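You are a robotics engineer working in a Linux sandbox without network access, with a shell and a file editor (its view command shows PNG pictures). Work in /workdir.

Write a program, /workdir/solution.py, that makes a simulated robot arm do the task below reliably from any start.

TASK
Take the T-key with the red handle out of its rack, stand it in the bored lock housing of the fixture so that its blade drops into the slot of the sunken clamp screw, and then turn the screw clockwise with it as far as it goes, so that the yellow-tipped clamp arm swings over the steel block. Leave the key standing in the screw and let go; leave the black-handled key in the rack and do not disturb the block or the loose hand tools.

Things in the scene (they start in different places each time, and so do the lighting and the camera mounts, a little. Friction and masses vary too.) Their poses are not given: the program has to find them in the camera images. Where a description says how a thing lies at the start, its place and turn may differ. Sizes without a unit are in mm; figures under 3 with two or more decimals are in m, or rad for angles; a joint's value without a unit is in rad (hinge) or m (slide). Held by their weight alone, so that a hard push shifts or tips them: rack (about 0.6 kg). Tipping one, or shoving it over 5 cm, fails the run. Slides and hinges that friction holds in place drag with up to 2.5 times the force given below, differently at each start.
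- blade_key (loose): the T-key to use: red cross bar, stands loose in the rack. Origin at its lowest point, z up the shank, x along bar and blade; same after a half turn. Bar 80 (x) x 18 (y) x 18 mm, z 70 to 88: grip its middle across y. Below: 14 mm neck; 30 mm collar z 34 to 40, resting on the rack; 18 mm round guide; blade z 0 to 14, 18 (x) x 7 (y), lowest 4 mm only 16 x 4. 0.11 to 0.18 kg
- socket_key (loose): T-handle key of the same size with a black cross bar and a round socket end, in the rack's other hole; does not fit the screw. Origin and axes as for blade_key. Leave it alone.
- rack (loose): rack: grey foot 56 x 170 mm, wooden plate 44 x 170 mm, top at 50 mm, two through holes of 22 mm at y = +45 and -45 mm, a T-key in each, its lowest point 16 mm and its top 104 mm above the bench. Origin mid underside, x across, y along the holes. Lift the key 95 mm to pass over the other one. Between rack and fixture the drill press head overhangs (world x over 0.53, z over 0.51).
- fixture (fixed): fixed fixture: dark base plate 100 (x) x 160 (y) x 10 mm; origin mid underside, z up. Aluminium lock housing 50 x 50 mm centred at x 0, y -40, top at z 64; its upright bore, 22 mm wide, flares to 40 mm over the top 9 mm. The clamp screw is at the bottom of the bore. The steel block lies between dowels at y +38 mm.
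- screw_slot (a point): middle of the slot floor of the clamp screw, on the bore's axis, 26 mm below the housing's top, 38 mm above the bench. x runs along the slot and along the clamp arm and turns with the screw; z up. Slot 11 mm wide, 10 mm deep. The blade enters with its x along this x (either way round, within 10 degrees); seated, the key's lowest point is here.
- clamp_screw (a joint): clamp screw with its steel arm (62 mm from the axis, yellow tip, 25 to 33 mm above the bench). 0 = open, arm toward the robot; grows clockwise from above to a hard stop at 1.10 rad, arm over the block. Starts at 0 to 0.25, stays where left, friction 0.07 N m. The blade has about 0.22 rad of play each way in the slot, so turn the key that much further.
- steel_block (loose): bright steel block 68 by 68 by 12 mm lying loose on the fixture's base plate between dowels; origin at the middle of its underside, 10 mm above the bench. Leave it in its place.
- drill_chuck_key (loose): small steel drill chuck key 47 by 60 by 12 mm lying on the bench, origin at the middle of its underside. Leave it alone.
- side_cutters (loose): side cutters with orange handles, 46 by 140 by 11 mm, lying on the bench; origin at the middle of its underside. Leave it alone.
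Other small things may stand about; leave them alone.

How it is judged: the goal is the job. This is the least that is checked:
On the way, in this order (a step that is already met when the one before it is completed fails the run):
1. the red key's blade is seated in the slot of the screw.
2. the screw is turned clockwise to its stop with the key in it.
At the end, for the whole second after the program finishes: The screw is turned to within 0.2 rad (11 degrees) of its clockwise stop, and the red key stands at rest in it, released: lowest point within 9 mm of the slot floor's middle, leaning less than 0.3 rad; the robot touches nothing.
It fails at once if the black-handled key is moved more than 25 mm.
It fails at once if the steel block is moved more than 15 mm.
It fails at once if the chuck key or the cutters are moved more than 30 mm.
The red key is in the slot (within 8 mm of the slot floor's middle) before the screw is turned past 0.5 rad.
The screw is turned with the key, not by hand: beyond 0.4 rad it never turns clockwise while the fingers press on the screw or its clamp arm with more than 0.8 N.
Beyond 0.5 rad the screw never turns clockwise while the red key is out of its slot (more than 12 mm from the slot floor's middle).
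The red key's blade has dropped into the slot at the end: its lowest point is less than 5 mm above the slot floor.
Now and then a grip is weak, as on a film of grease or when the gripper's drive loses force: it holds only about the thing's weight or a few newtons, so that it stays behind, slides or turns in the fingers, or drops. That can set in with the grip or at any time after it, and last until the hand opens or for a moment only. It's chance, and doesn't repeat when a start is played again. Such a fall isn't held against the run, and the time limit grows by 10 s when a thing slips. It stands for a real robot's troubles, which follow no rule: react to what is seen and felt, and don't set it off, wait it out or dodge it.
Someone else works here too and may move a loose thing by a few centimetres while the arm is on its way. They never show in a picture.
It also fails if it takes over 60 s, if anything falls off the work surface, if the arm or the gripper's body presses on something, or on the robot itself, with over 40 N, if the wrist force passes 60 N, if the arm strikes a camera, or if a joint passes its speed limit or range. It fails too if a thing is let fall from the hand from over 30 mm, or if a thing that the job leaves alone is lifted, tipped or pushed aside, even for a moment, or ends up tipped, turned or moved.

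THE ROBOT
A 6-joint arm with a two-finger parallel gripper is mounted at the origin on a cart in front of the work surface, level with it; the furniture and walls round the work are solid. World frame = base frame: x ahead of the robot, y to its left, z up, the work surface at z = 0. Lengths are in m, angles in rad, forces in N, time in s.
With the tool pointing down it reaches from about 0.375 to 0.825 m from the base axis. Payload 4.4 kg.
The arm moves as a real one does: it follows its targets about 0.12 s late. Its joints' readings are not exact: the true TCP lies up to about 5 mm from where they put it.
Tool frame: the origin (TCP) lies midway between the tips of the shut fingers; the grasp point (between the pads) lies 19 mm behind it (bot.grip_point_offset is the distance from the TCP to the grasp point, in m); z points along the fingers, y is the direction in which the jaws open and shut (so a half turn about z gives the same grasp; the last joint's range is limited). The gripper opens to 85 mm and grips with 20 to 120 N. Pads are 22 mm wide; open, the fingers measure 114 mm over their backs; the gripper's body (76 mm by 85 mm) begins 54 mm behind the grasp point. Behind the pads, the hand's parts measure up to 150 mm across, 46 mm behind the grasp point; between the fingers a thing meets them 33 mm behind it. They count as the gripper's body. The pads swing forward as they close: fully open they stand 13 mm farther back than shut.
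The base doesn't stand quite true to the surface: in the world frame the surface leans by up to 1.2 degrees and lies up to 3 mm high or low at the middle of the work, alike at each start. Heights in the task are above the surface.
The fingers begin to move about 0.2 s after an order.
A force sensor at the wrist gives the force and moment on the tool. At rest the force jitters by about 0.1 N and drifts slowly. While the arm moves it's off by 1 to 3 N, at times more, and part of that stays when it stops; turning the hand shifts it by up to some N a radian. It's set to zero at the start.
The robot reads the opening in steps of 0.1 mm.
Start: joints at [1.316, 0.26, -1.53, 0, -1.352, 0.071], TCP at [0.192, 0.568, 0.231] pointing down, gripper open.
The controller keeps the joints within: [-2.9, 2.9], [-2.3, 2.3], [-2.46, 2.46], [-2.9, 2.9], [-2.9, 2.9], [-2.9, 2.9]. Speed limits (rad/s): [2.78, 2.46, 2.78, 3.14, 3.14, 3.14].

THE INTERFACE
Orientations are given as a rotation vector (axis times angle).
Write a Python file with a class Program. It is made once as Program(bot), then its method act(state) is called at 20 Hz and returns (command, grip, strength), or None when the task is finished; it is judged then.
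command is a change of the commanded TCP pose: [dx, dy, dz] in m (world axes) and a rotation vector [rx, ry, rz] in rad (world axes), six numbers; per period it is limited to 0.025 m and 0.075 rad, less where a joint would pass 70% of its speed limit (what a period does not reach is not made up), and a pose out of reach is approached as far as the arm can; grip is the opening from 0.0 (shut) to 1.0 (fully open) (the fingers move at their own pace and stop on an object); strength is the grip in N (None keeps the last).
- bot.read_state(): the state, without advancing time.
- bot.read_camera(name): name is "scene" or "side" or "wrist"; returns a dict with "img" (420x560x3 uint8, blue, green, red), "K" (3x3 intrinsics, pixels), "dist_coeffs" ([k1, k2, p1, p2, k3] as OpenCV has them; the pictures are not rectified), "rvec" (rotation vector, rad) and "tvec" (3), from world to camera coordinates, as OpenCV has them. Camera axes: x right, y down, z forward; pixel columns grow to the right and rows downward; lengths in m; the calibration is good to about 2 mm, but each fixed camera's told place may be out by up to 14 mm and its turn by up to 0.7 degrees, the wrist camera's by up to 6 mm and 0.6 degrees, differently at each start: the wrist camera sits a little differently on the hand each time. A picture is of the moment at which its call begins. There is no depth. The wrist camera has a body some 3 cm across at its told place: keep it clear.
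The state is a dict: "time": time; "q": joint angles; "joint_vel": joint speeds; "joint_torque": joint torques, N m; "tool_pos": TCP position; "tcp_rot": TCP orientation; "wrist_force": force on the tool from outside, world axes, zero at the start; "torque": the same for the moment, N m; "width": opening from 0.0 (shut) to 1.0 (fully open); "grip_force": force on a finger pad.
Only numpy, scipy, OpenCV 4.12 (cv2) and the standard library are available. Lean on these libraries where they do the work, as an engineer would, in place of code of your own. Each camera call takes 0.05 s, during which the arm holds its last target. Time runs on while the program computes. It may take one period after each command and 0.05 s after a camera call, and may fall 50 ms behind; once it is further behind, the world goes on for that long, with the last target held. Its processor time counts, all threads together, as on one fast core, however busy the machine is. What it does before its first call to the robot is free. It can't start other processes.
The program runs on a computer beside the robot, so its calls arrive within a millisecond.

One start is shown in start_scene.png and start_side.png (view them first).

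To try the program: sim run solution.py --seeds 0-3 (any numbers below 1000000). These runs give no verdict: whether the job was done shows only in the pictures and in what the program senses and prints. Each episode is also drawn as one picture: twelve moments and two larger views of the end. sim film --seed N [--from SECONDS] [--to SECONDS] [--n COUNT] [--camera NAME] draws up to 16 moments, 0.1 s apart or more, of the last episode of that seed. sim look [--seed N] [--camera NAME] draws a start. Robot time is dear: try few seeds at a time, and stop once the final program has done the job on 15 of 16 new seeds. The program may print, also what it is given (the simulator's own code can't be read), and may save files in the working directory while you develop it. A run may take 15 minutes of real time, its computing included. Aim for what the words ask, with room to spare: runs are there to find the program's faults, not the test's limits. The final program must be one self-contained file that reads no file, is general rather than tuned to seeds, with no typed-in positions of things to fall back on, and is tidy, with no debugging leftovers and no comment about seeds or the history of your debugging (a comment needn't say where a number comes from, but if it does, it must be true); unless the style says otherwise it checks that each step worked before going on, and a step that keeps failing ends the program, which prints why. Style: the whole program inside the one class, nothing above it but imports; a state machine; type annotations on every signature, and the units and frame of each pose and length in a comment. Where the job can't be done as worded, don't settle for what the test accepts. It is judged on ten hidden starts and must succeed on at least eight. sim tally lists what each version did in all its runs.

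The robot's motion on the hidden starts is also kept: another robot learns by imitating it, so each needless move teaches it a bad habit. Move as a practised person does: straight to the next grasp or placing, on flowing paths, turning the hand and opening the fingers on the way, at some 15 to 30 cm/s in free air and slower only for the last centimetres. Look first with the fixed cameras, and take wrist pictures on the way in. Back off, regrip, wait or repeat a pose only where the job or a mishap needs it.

View /workdir/start_scene.png

View /workdir/start_side.png

```bash
cd /workdir; ls -la; sim --help; sim run --help; sim look --help; sim film --help; nproc; python3 -V; python3 -c "import matplotlib"
```

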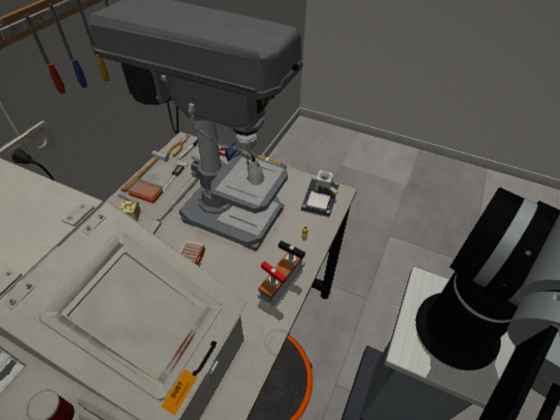

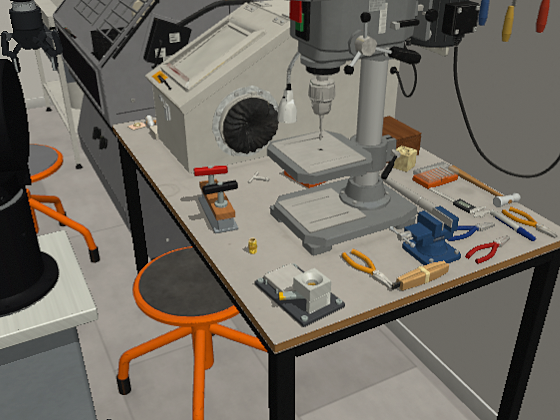

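```text
total 712
drwxr-xr-x  3 agent agent   4096 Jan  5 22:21 .
drwxr-xr-x 23 root  root    4096 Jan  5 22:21 ..
drwxr-xr-x  2 agent agent   4096 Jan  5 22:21 pics
-rw-r--r--  1 agent agent 361862 Jan  1  1970 start_scene.png
-rw-r--r--  1 agent agent 348636 Jan  1  1970 start_side.png
usage: sim [-h] {run,look,film,tally} ...

positional arguments:
  {run,look,film,tally}

options:
  -h, --help            show this help message and exit
usage: sim run [-h] [--seeds SEEDS] [--film] program

positional arguments:
  program

options:
  -h, --help     show this help message and exit
  --seeds SEEDS
  --film
usage: sim look [-h] [--seed SEED] [--camera CAMERA]

options:
  -h, --help       show this help message and exit
  --seed SEED
  --camera CAMERA
usage: sim film [-h] [--seed SEED] [--from START] [--to STOP] [--n N]
                [--camera CAMERA]

options:
  -h, --help       show this help message and exit
  --seed SEED
  --from START
  --to STOP
  --n N
  --camera CAMERA
4
Python 3.13.15
Traceback (most recent call last):
  File "<string>", line 1, in <module>
    import matplotlib
ModuleNotFoundError: No module named 'matplotlib'
```

```bash
cd /workdir; mkdir -p d; cat > probe.py <<'E'
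import numpy as np, pickle, glob
class Program:
    def __init__(s,bot):
        s.bot=bot
    def act(s,st):
        d={n:s.bot.read_camera(n) for n in ("scene","side","wrist")}
        d['st']=st
        n=len(glob.glob('/workdir/d/s*.pkl'))
        import os,time
        fn='/workdir/d/s%d.pkl'%(int(abs(d['scene']['tvec'][0])*1e7)%100000)
        pickle.dump(d,open(fn,'wb'))
        print(fn,st,s.bot.grip_point_offset,[a for a in dir(s.bot) if a[0]!='_'])
        return None
E
sim run probe.py --seeds 0-7; ls d pics
```

```text
seed 0: ran (1.45 s)
  peaks (forces smoothed over 0.04 s; joint_speed as a share of its limit): {'wrist_N': 0.02, 'joint_speed': 0.0}
  printed:
    /workdir/d/s44643.pkl {'time': 0.0, 'q': array([ 1.31619688e+00,  2.60494307e-01, -1.53044034e+00,  7.95912290e-05,
           -1.35170550e+00,  7.12843856e-02]), 'joint_vel': array([ 0.00112857, -0.00062152, -0.0022624 , -0.00092504, -0.00148586,
           -0.00035731]), 'joint_torque': array([-2.86754198e-01, -7.12533399e+01,  4.69862865e+01, -1.31695565e+00,
            8.55389660e-02,  2.28450508e-03]), 'tool_pos': array([0.19194699, 0.56812937, 0.23073246]), 'tcp_rot': array([ 2.55181177e+00,  1.83140024e+00, -1.34287793e-03]), 'wrist_force': array([0., 0., 0.]), 'torque': array([-7.42387760e-05, -1.04456330e-03,  6.31867201e-04]), 'grip_force': 0.0, 'width': 0.9993676814988289} 0.0187 ['MotionError', 'grip_point_offset', 'read_camera', 'read_state']
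seed 1: ran (1.45 s)
  peaks (forces smoothed over 0.04 s; joint_speed as a share of its limit): {'wrist_N': 0.02, 'joint_speed': 0.0}
  printed:
    /workdir/d/s93352.pkl {'time': 0.0, 'q': array([ 1.31620416e+00,  2.60500978e-01, -1.53045049e+00,  7.23450084e-05,
           -1.35170344e+00,  7.13036410e-02]), 'joint_vel': array([-0.00037082,  0.00043545, -0.00194261, -0.00011288,  0.00268646,
            0.00153457]), 'joint_torque': array([-2.85539913e-01, -7.12606827e+01,  4.69890579e+01, -1.31612408e+00,
            9.17266936e-02,  5.25917196e-03]), 'tool_pos': array([0.19194416, 0.56812552, 0.23072383]), 'tcp_rot': array([ 2.55180919e+00,  1.83137829e+00, -1.35358909e-03]), 'wrist_force': array([0., 0., 0.]), 'torque': array([0.01210708, 0.00807092, 0.00456208]), 'grip_force': 0.0, 'width': 0.9993676814988289} 0.0187 ['MotionError', 'grip_point_offset', 'read_camera', 'read_state']
seed 2: ran (1.45 s)
  peaks (forces smoothed over 0.04 s; joint_speed as a share of its limit): {'wrist_N': 0.02, 'joint_speed': 0.0}
  printed:
    /workdir/d/s89695.pkl {'time': 0.0, 'q': array([ 1.31621396e+00,  2.60501228e-01, -1.53044581e+00,  7.89123700e-05,
           -1.35171136e+00,  7.13094813e-02]), 'joint_vel': array([-0.00064121, -0.00091829,  0.00128774,  0.00075967,  0.00163585,
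           -0.00195163]), 'joint_torque': array([-2.86734082e-01, -7.12656186e+01,  4.69860677e+01, -1.31706728e+00,
            8.60470615e-02, -3.98887818e-03]), 'tool_pos': array([0.19193613, 0.56812723, 0.23072562]), 'tcp_rot': array([ 2.55180906e+00,  1.83138308e+00, -1.36422996e-03]), 'wrist_force': array([0., 0., 0.]), 'torque': array([-0.00018586,  0.00175889,  0.00132637]), 'grip_force': 0.0, 'width': 0.9993676814988289} 0.0187 ['MotionError', 'grip_point_offset', 'read_camera', 'read_state']
seed 3: ran (1.45 s)
  peaks (forces smoothed over 0.04 s; joint_speed as a share of its limit): {'wrist_N': 0.02, 'joint_speed': 0.0}
  printed:
    /workdir/d/s88133.pkl {'time': 0.0, 'q': array([ 1.31620690e+00,  2.60499918e-01, -1.53045308e+00,  7.80850748e-05,
           -1.35169364e+00,  7.12998052e-02]), 'joint_vel': array([-0.00099828,  0.00113657,  0.00014621,  0.00119128, -0.00010629,
           -0.00144245]), 'joint_torque': array([-2.91420729e-01, -7.12739114e+01,  4.69848062e+01, -1.31078512e+00,
            8.86894348e-02, -7.58333093e-04]), 'tool_pos': array([0.19194122, 0.56812886, 0.2307228 ]), 'tcp_rot': array([ 2.55181211e+00,  1.83139067e+00, -1.34923345e-03]), 'wrist_force': array([0., 0., 0.]), 'torque': array([-0.00953123,  0.00149285,  0.0072659 ]), 'grip_force': 0.0, 'width': 0.9993676814988289} 0.0187 ['MotionError', 'grip_point_offset', 'read_camera', 'read_state']
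seed 4: ran (1.45 s)
  peaks (forces smoothed over 0.04 s; joint_speed as a share of its limit): {'wrist_N': 0.02, 'joint_speed': 0.0}
  printed:
    /workdir/d/s41729.pkl {'time': 0.0, 'q': array([ 1.31620587e+00,  2.60501285e-01, -1.53044786e+00,  8.39222680e-05,
           -1.35170192e+00,  7.12993090e-02]), 'joint_vel': array([-0.00019265,  0.00056667, -0.0007078 , -0.00099047, -0.0006787 ,
            0.00015845]), 'joint_torque': array([-2.87710625e-01, -7.12699632e+01,  4.69847811e+01, -1.31484671e+00,
            8.10393028e-02, -3.01953004e-03]), 'tool_pos': array([0.19193959, 0.56812844, 0.23072424]), 'tcp_rot': array([ 2.55181501e+00,  1.83138928e+00, -1.36030625e-03]), 'wrist_force': array([0., 0., 0.]), 'torque': array([ 0.00169077, -0.0031623 ,  0.014798  ]), 'grip_force': 0.0, 'width': 0.9993676814988289} 0.0187 ['MotionError', 'grip_point_offset', 'read_camera', 'read_state']
seed 5: ran (1.45 s)
  peaks (forces smoothed over 0.04 s; joint_speed as a share of its limit): {'wrist_N': 0.02, 'joint_speed': 0.0}
  printed:
    /workdir/d/s52952.pkl {'time': 0.0, 'q': array([ 1.31620744e+00,  2.60493566e-01, -1.53044975e+00,  6.69835463e-05,
           -1.35170054e+00,  7.12901618e-02]), 'joint_vel': array([ 0.0006335 ,  0.00234154, -0.00114815, -0.00195786,  0.0009903 ,
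           -0.0003914 ]), 'joint_torque': array([-2.87156748e-01, -7.12802261e+01,  4.69791725e+01, -1.31226582e+00,
            7.95364090e-02,  2.65162152e-03]), 'tool_pos': array([0.19194473, 0.56812792, 0.23072896]), 'tcp_rot': array([ 2.55179525e+00,  1.83140295e+00, -1.33500093e-03]), 'wrist_force': array([0., 0., 0.]), 'torque': array([-0.01424145, -0.00500888, -0.00121499]), 'grip_force': 0.0, 'width': 0.9993676814988289} 0.0187 ['MotionError', 'grip_point_offset', 'read_camera', 'read_state']
seed 6: ran (1.45 s)
  peaks (forces smoothed over 0.04 s; joint_speed as a share of its limit): {'wrist_N': 0.02, 'joint_speed': 0.0}
  printed:
    /workdir/d/s30036.pkl {'time': 0.0, 'q': array([ 1.31619622e+00,  2.60492370e-01, -1.53045002e+00,  7.49619866e-05,
           -1.35171378e+00,  7.13082248e-02]), 'joint_vel': array([-1.12781740e-03,  1.92261649e-03,  6.86592550e-05, -1.16166623e-03,
           -3.72581708e-04,  3.20210842e-04]), 'joint_torque': array([-2.89451846e-01, -7.12705543e+01,  4.69856972e+01, -1.30959921e+00,
            9.14060490e-02,  2.54857660e-03]), 'tool_pos': array([0.19194711, 0.56812171, 0.23072905]), 'tcp_rot': array([ 2.55182211e+00,  1.83136226e+00, -1.35767844e-03]), 'wrist_force': array([0., 0., 0.]), 'torque': array([ 0.00176148, -0.00953061,  0.0065717 ]), 'grip_force': 0.0, 'width': 0.9993676814988289} 0.0187 ['MotionError', 'grip_point_offset', 'read_camera', 'read_state']
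seed 7: ran (1.45 s)
  peaks (forces smoothed over 0.04 s; joint_speed as a share of its limit): {'wrist_N': 0.02, 'joint_speed': 0.0}
  printed:
    /workdir/d/s16151.pkl {'time': 0.0, 'q': array([ 1.31619889e+00,  2.60501533e-01, -1.53045157e+00,  6.41879336e-05,
           -1.35170186e+00,  7.12925192e-02]), 'joint_vel': array([-8.20294666e-04,  1.35133631e-04,  2.34873579e-05,  1.72631683e-04,
            2.11992872e-03, -1.61063536e-03]), 'joint_torque': array([-2.87856024e-01, -7.12642410e+01,  4.69811586e+01, -1.30425905e+00,
            8.17564538e-02, -7.74257153e-03]), 'tool_pos': array([0.19194999, 0.56812388, 0.23072346]), 'tcp_rot': array([ 2.55179721e+00,  1.83138444e+00, -1.34567052e-03]), 'wrist_force': array([0., 0., 0.]), 'torque': array([ 0.0112311 , -0.00391469, -0.01036972]), 'grip_force': 0.0, 'width': 0.9993676814988289} 0.0187 ['MotionError', 'grip_point_offset', 'read_camera', 'read_state']
8 run
d:
s16151.pkl
s30036.pkl
s41729.pkl
s44643.pkl
s52952.pkl
s88133.pkl
s89695.pkl
s93352.pkl

pics:
```

```bash
cd /workdir; i=0; for f in 44643 93352 89695 88133 41729 52952 30036 16151; do mv d/s$f.pkl d/start$i.pkl; i=$((i+1)); done
cat > v.py <<'E'
import pickle,numpy as np,cv2
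from scipy.spatial.transform import Rotation as R
np.set_printoptions(precision=4,suppress=True,linewidth=150)
D=[pickle.load(open(f'd/start{i}.pkl','rb')) for i in range(8)]
for d in D[:4]:
  for n in ('scene','side','wrist'):
    c=d[n];Rm=R.from_rotvec(c['rvec']).as_matrix();C=-Rm.T@c['tvec']
    print(n,C,Rm[2],np.array(c['K'])[[0,1,0,1],[0,1,2,2]],c['dist_coeffs'])
    if n=='wrist':
      T=R.from_rotvec(d['st']['tcp_rot']).as_matrix();print(T.T@(C-d['st']['tool_pos']));print(T.T@Rm.T)
print(T)
def tile(n,x0,y0,x1,y1,s):
  im=[cv2.resize(d[n]['img'][y0:y1,x0:x1],None,fx=s,fy=s,interpolation=cv2.INTER_CUBIC) for d in D]
  cv2.imwrite(f'pics/{n}.png',np.vstack([np.hstack(im[:4]),np.hstack(im[4:])]))
tile('scene',220,140,380,330,3);tile('side',160,130,380,350,2.2);tile('wrist',0,0,560,420,.8)
E
python3 v.py
```

View /workdir/pics/scene.png

View /workdir/pics/side.png

View /workdir/pics/wrist.png

```text
scene [0.253  0.588  0.9357] [ 0.2533 -0.5952 -0.7626] [378.0423 378.0423 276.283  216.8993] [-0.0339  0.      0.      0.      0.    ]
side [ 0.046  -1.0897  0.731 ] [ 0.3955  0.759  -0.5173] [605.5563 605.5563 281.6843 204.9661] [-0.0104  0.      0.      0.      0.    ]
wrist [0.2287 0.634  0.3736] [-0.0934 -0.275  -0.9569] [327.2042 327.2042 277.69   212.1803] [-0.0654  0.      0.      0.      0.    ]
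[ 0.074   0.0137 -0.1429]
[[-0.0005 -0.9572 -0.2894]
 [ 1.     -0.0004 -0.0004]
 [ 0.0003 -0.2894  0.9572]]
scene [0.2726 0.6087 0.9302] [ 0.2834 -0.5814 -0.7627] [378.0423 378.0423 276.283  216.8993] [-0.0339  0.      0.      0.      0.    ]
side [ 0.0639 -1.0851  0.755 ] [ 0.3855  0.7423 -0.5481] [605.5563 605.5563 281.6843 204.9661] [-0.0104  0.      0.      0.      0.    ]
wrist [0.2287 0.634  0.3736] [-0.0934 -0.275  -0.9569] [327.2042 327.2042 277.69   212.1803] [-0.0654  0.      0.      0.      0.    ]
[ 0.074   0.0137 -0.1429]
[[-0.0005 -0.9572 -0.2894]
 [ 1.     -0.0004 -0.0004]
 [ 0.0003 -0.2894  0.9572]]
scene [0.2458 0.5942 0.9362] [ 0.2712 -0.5839 -0.7652] [378.0423 378.0423 276.283  216.8993] [-0.0339  0.      0.      0.      0.    ]
side [ 0.0712 -1.0853  0.7515] [ 0.3912  0.7675 -0.5079] [605.5563 605.5563 281.6843 204.9661] [-0.0104  0.      0.      0.      0.    ]
wrist [0.2287 0.634  0.3736] [-0.0934 -0.275  -0.9569] [327.2042 327.2042 277.69   212.1803] [-0.0654  0.      0.      0.      0.    ]
[ 0.074   0.0137 -0.1429]
[[-0.0005 -0.9572 -0.2894]
 [ 1.     -0.0004 -0.0004]
 [ 0.0003 -0.2894  0.9572]]
scene [0.2579 0.6078 0.9408] [ 0.2737 -0.5891 -0.7603] [378.0423 378.0423 276.283  216.8993] [-0.0339  0.      0.      0.      0.    ]
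side [ 0.0455 -1.0842  0.7497] [ 0.4011  0.7476 -0.5293] [605.5563 605.5563 281.6843 204.9661] [-0.0104  0.      0.      0.      0.    ]
wrist [0.2287 0.634  0.3736] [-0.0934 -0.275  -0.9569] [327.2042 327.2042 277.69   212.1803] [-0.0654  0.      0.      0.      0.    ]
[ 0.074   0.0137 -0.1429]
[[-0.0005 -0.9572 -0.2894]
 [ 1.     -0.0004 -0.0004]
 [ 0.0003 -0.2894  0.9572]]
[[ 0.3201  0.9474 -0.0003]
 [ 0.9474 -0.3201 -0.001 ]
 [-0.0011 -0.     -1.    ]]
```

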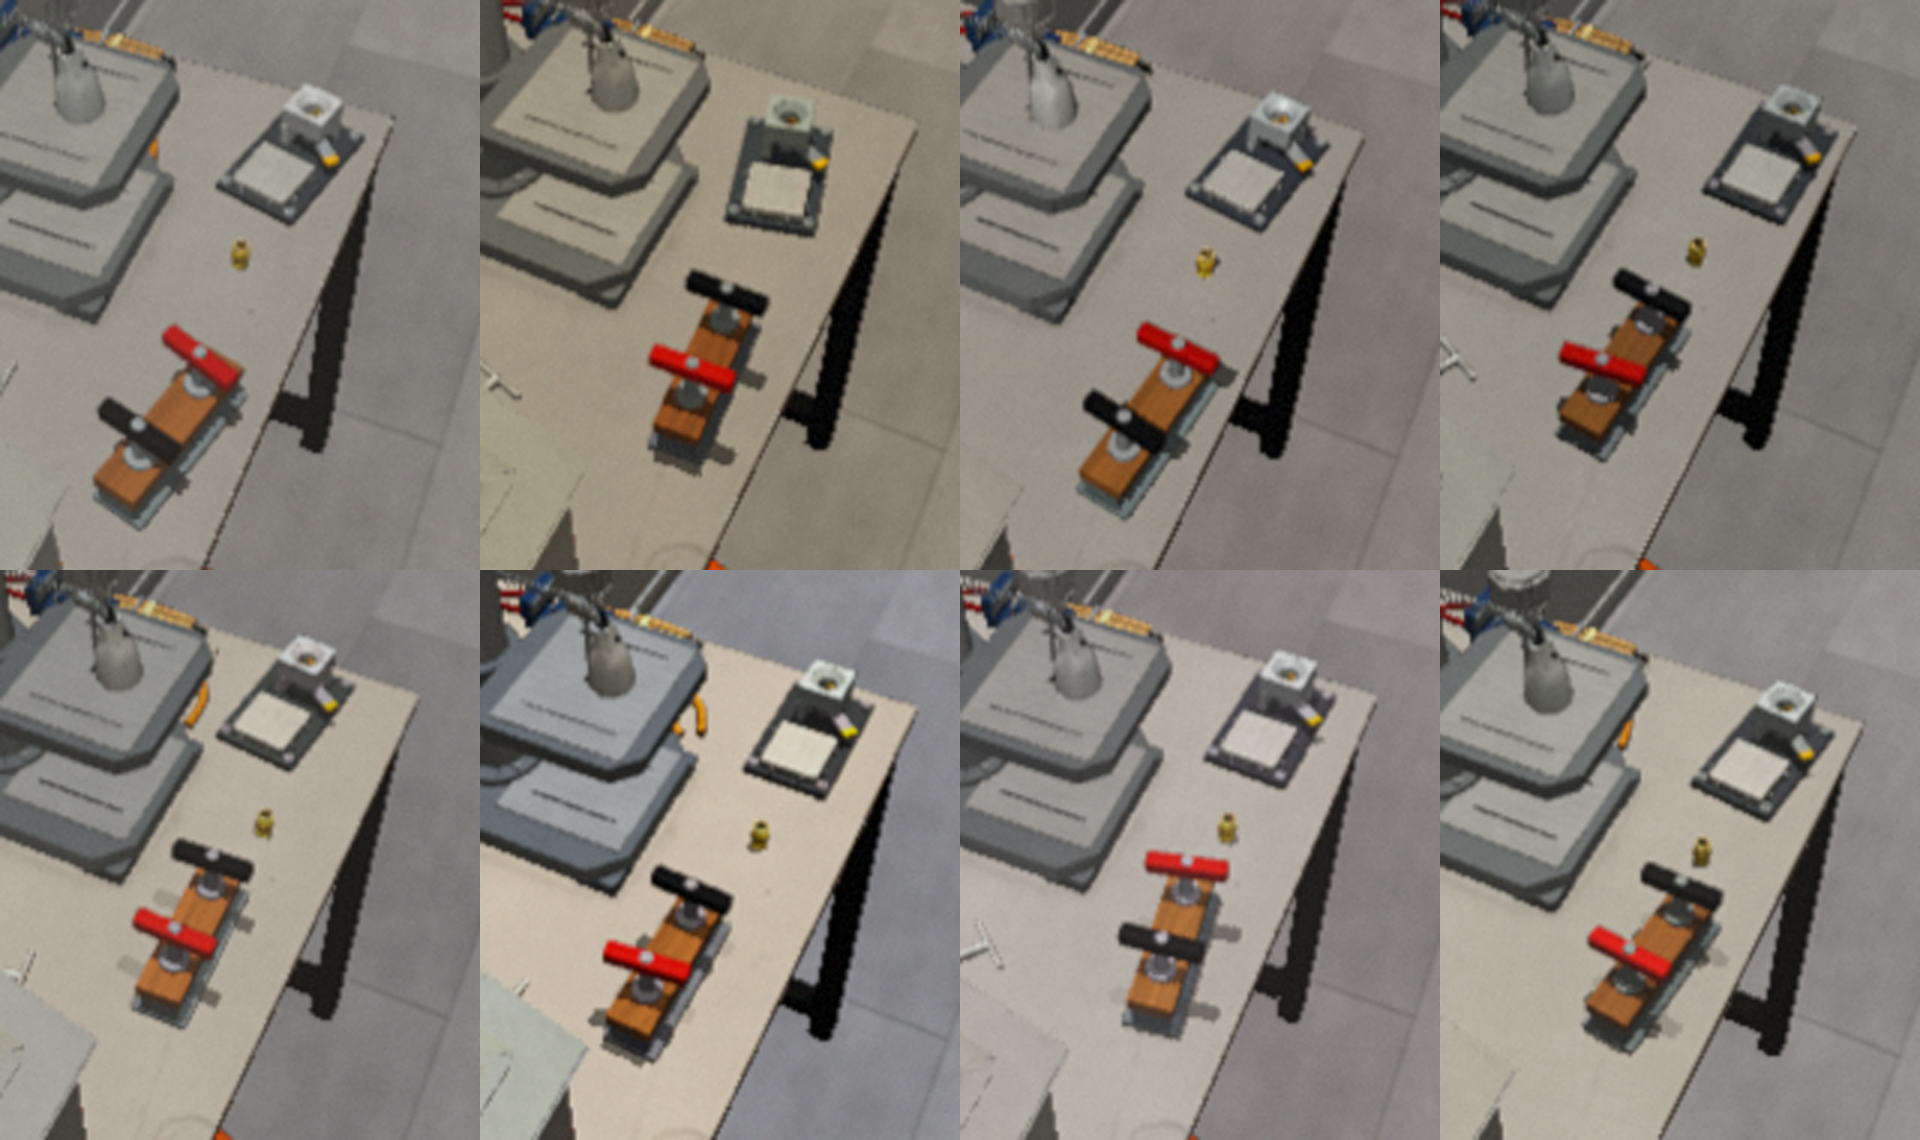

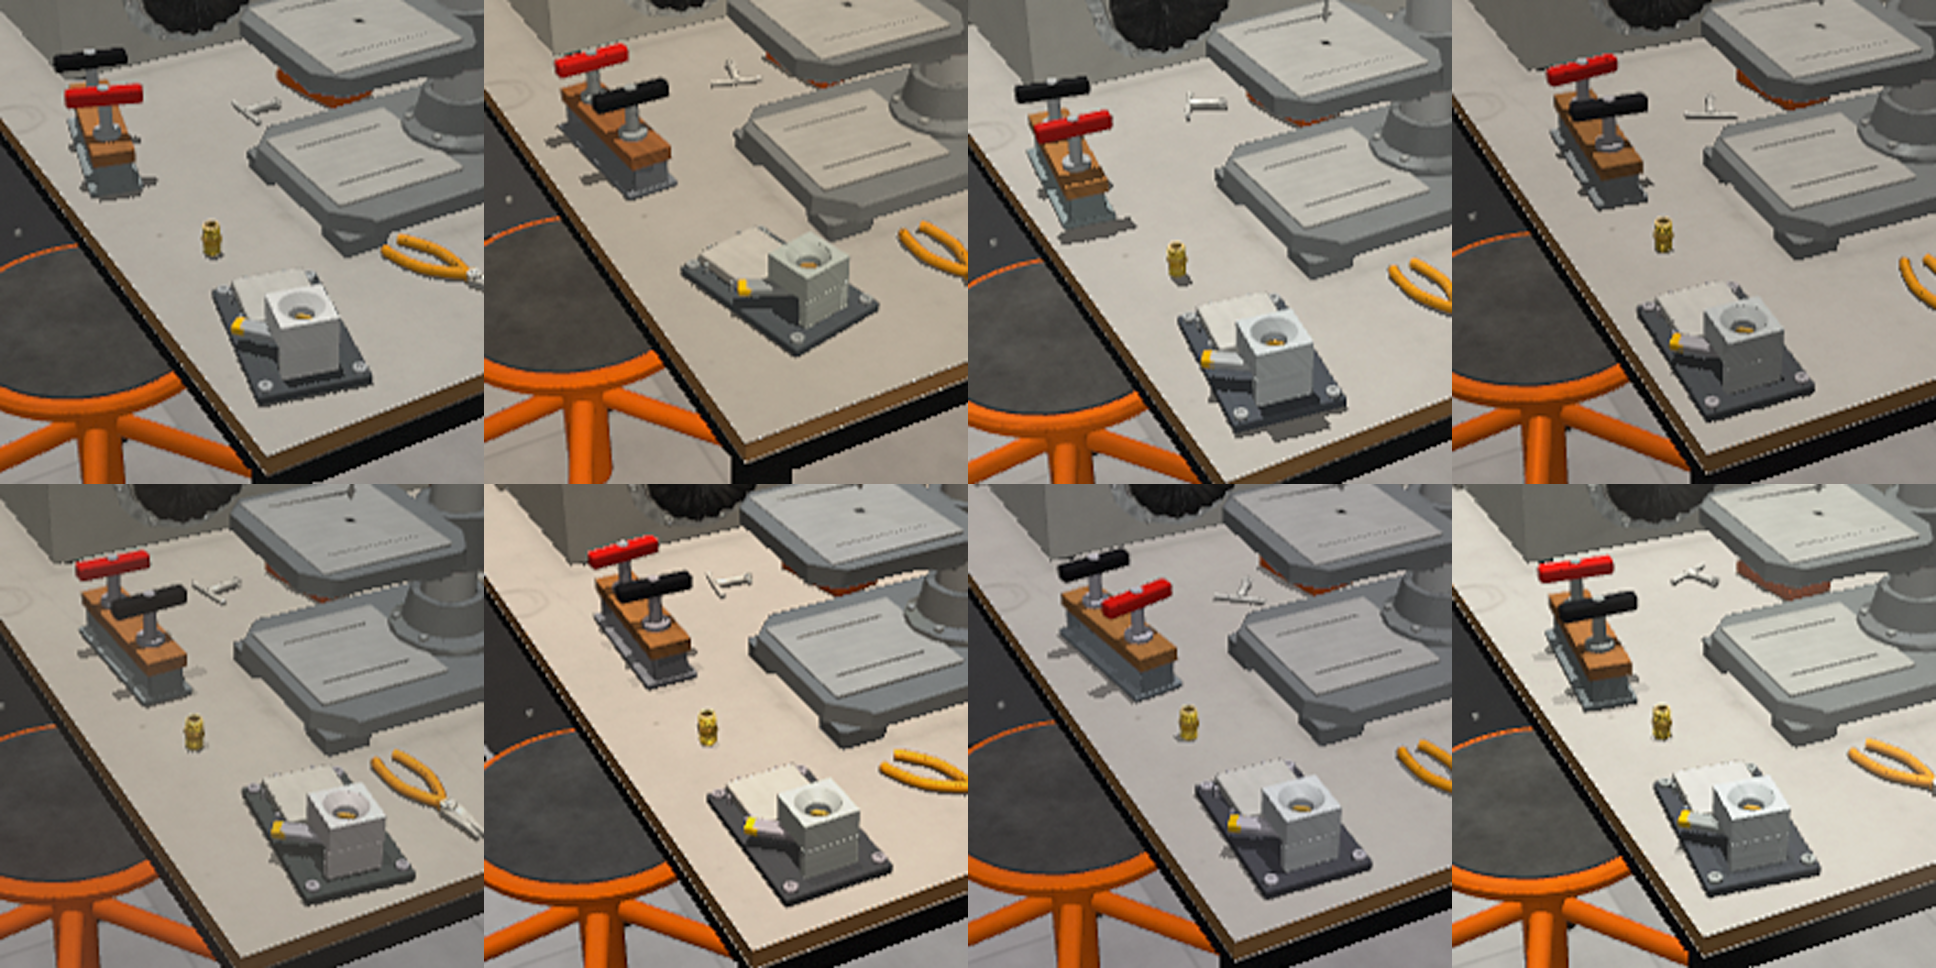

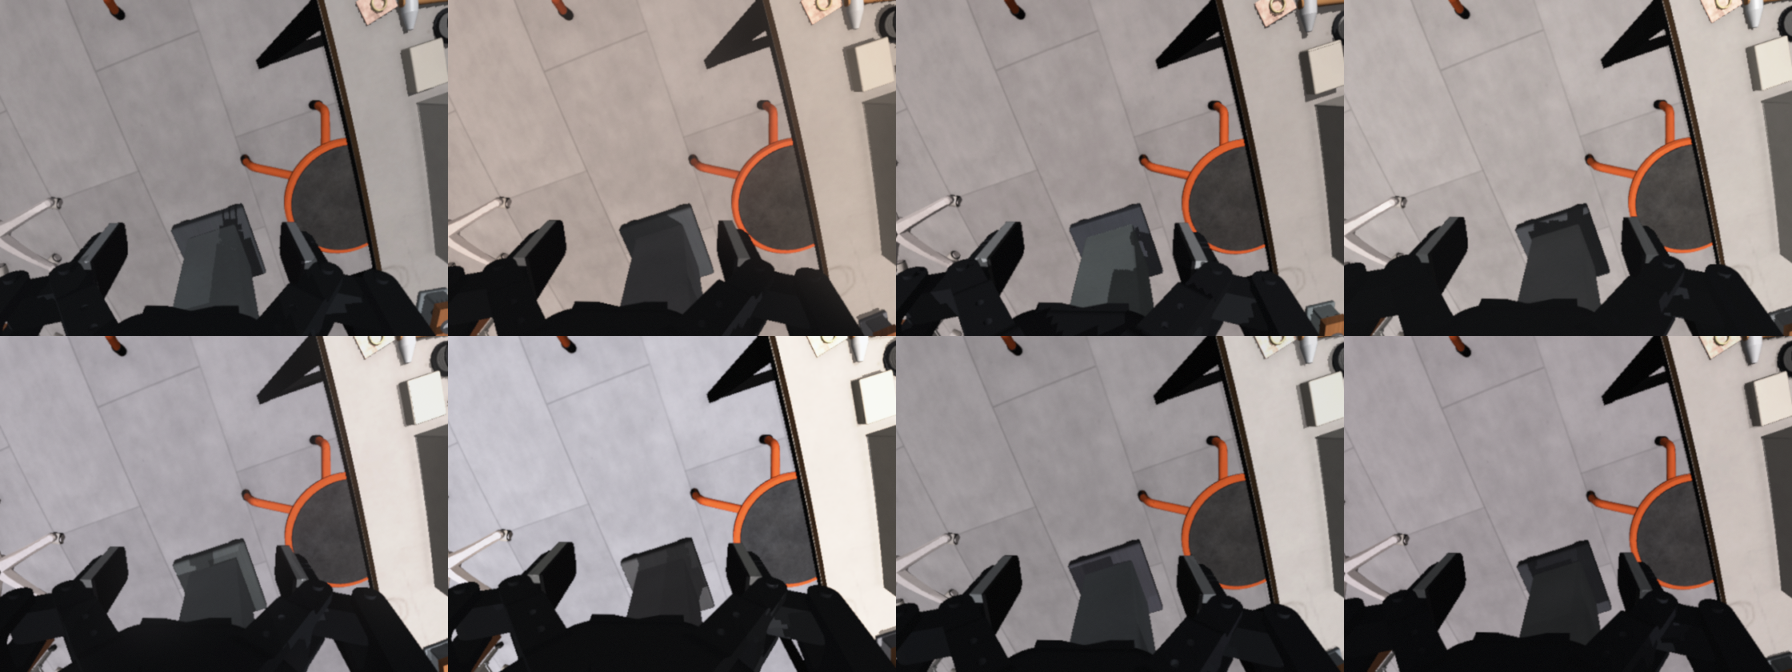

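```bash
cd /workdir; cat > u.py <<'E'
import pickle,numpy as np,cv2
from scipy.spatial.transform import Rotation as R
np.set_printoptions(precision=4,suppress=True,linewidth=150)
def proj(c,P):
    return cv2.projectPoints(np.asarray(P,float).reshape(-1,3),np.array(c['rvec']),np.array(c['tvec']),np.array(c['K']),np.array(c['dist_coeffs']))[0].reshape(-1,2)
def ray(c,uv):
    n=cv2.undistortPoints(np.array(uv,float).reshape(-1,1,2),np.array(c['K']),np.array(c['dist_coeffs'])).reshape(-1,2)
    Rm=R.from_rotvec(c['rvec']).as_matrix()
    return -Rm.T@c['tvec'],np.c_[n,np.ones(len(n))]@Rm
def bp(c,uv,z):
    C,d=ray(c,uv);return C+d*((z-C[2])/d[:,2:3])
def ortho(c,x0,x1,y0,y1,z,res):
    xs=np.arange(x1,x0,-res);ys=np.arange(y1,y0,-res)
    X,Y=np.meshgrid(xs,ys,indexing='ij')
    uv=proj(c,np.c_[X.ravel(),Y.ravel(),np.full(X.size,z)]).reshape(X.shape+(2,)).astype(np.float32)
    return cv2.remap(c['img'],uv,None,cv2.INTER_LINEAR)
D=[pickle.load(open(f'd/start{i}.pkl','rb')) for i in range(8)]
E
cat > v.py <<'E'
from u import *
rows=[]
for d in D[:3]:
  r=[]
  for n in('scene','side'):
    im=ortho(d[n],.35,.8,-.5,.4,0.01,.001)
    for x in np.arange(.4,.8,.1): cv2.line(im,(0,int((.8-x)*1000)),(900,int((.8-x)*1000)),(0,255,0));cv2.putText(im,'%.1f'%x,(0,int((.8-x)*1000)),0,.5,(255,0,0))
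    for y in np.arange(-.4,.4,.1): cv2.line(im,(int((.4-y)*1000),0),(int((.4-y)*1000),450),(0,255,0));cv2.putText(im,'%.1f'%y,(int((.4-y)*1000),15),0,.5,(255,0,0))
    r.append(im)
  rows.append(np.hstack(r))
cv2.imwrite('pics/o.png',np.vstack(rows))
E
python3 v.py
```

View /workdir/pics/o.png

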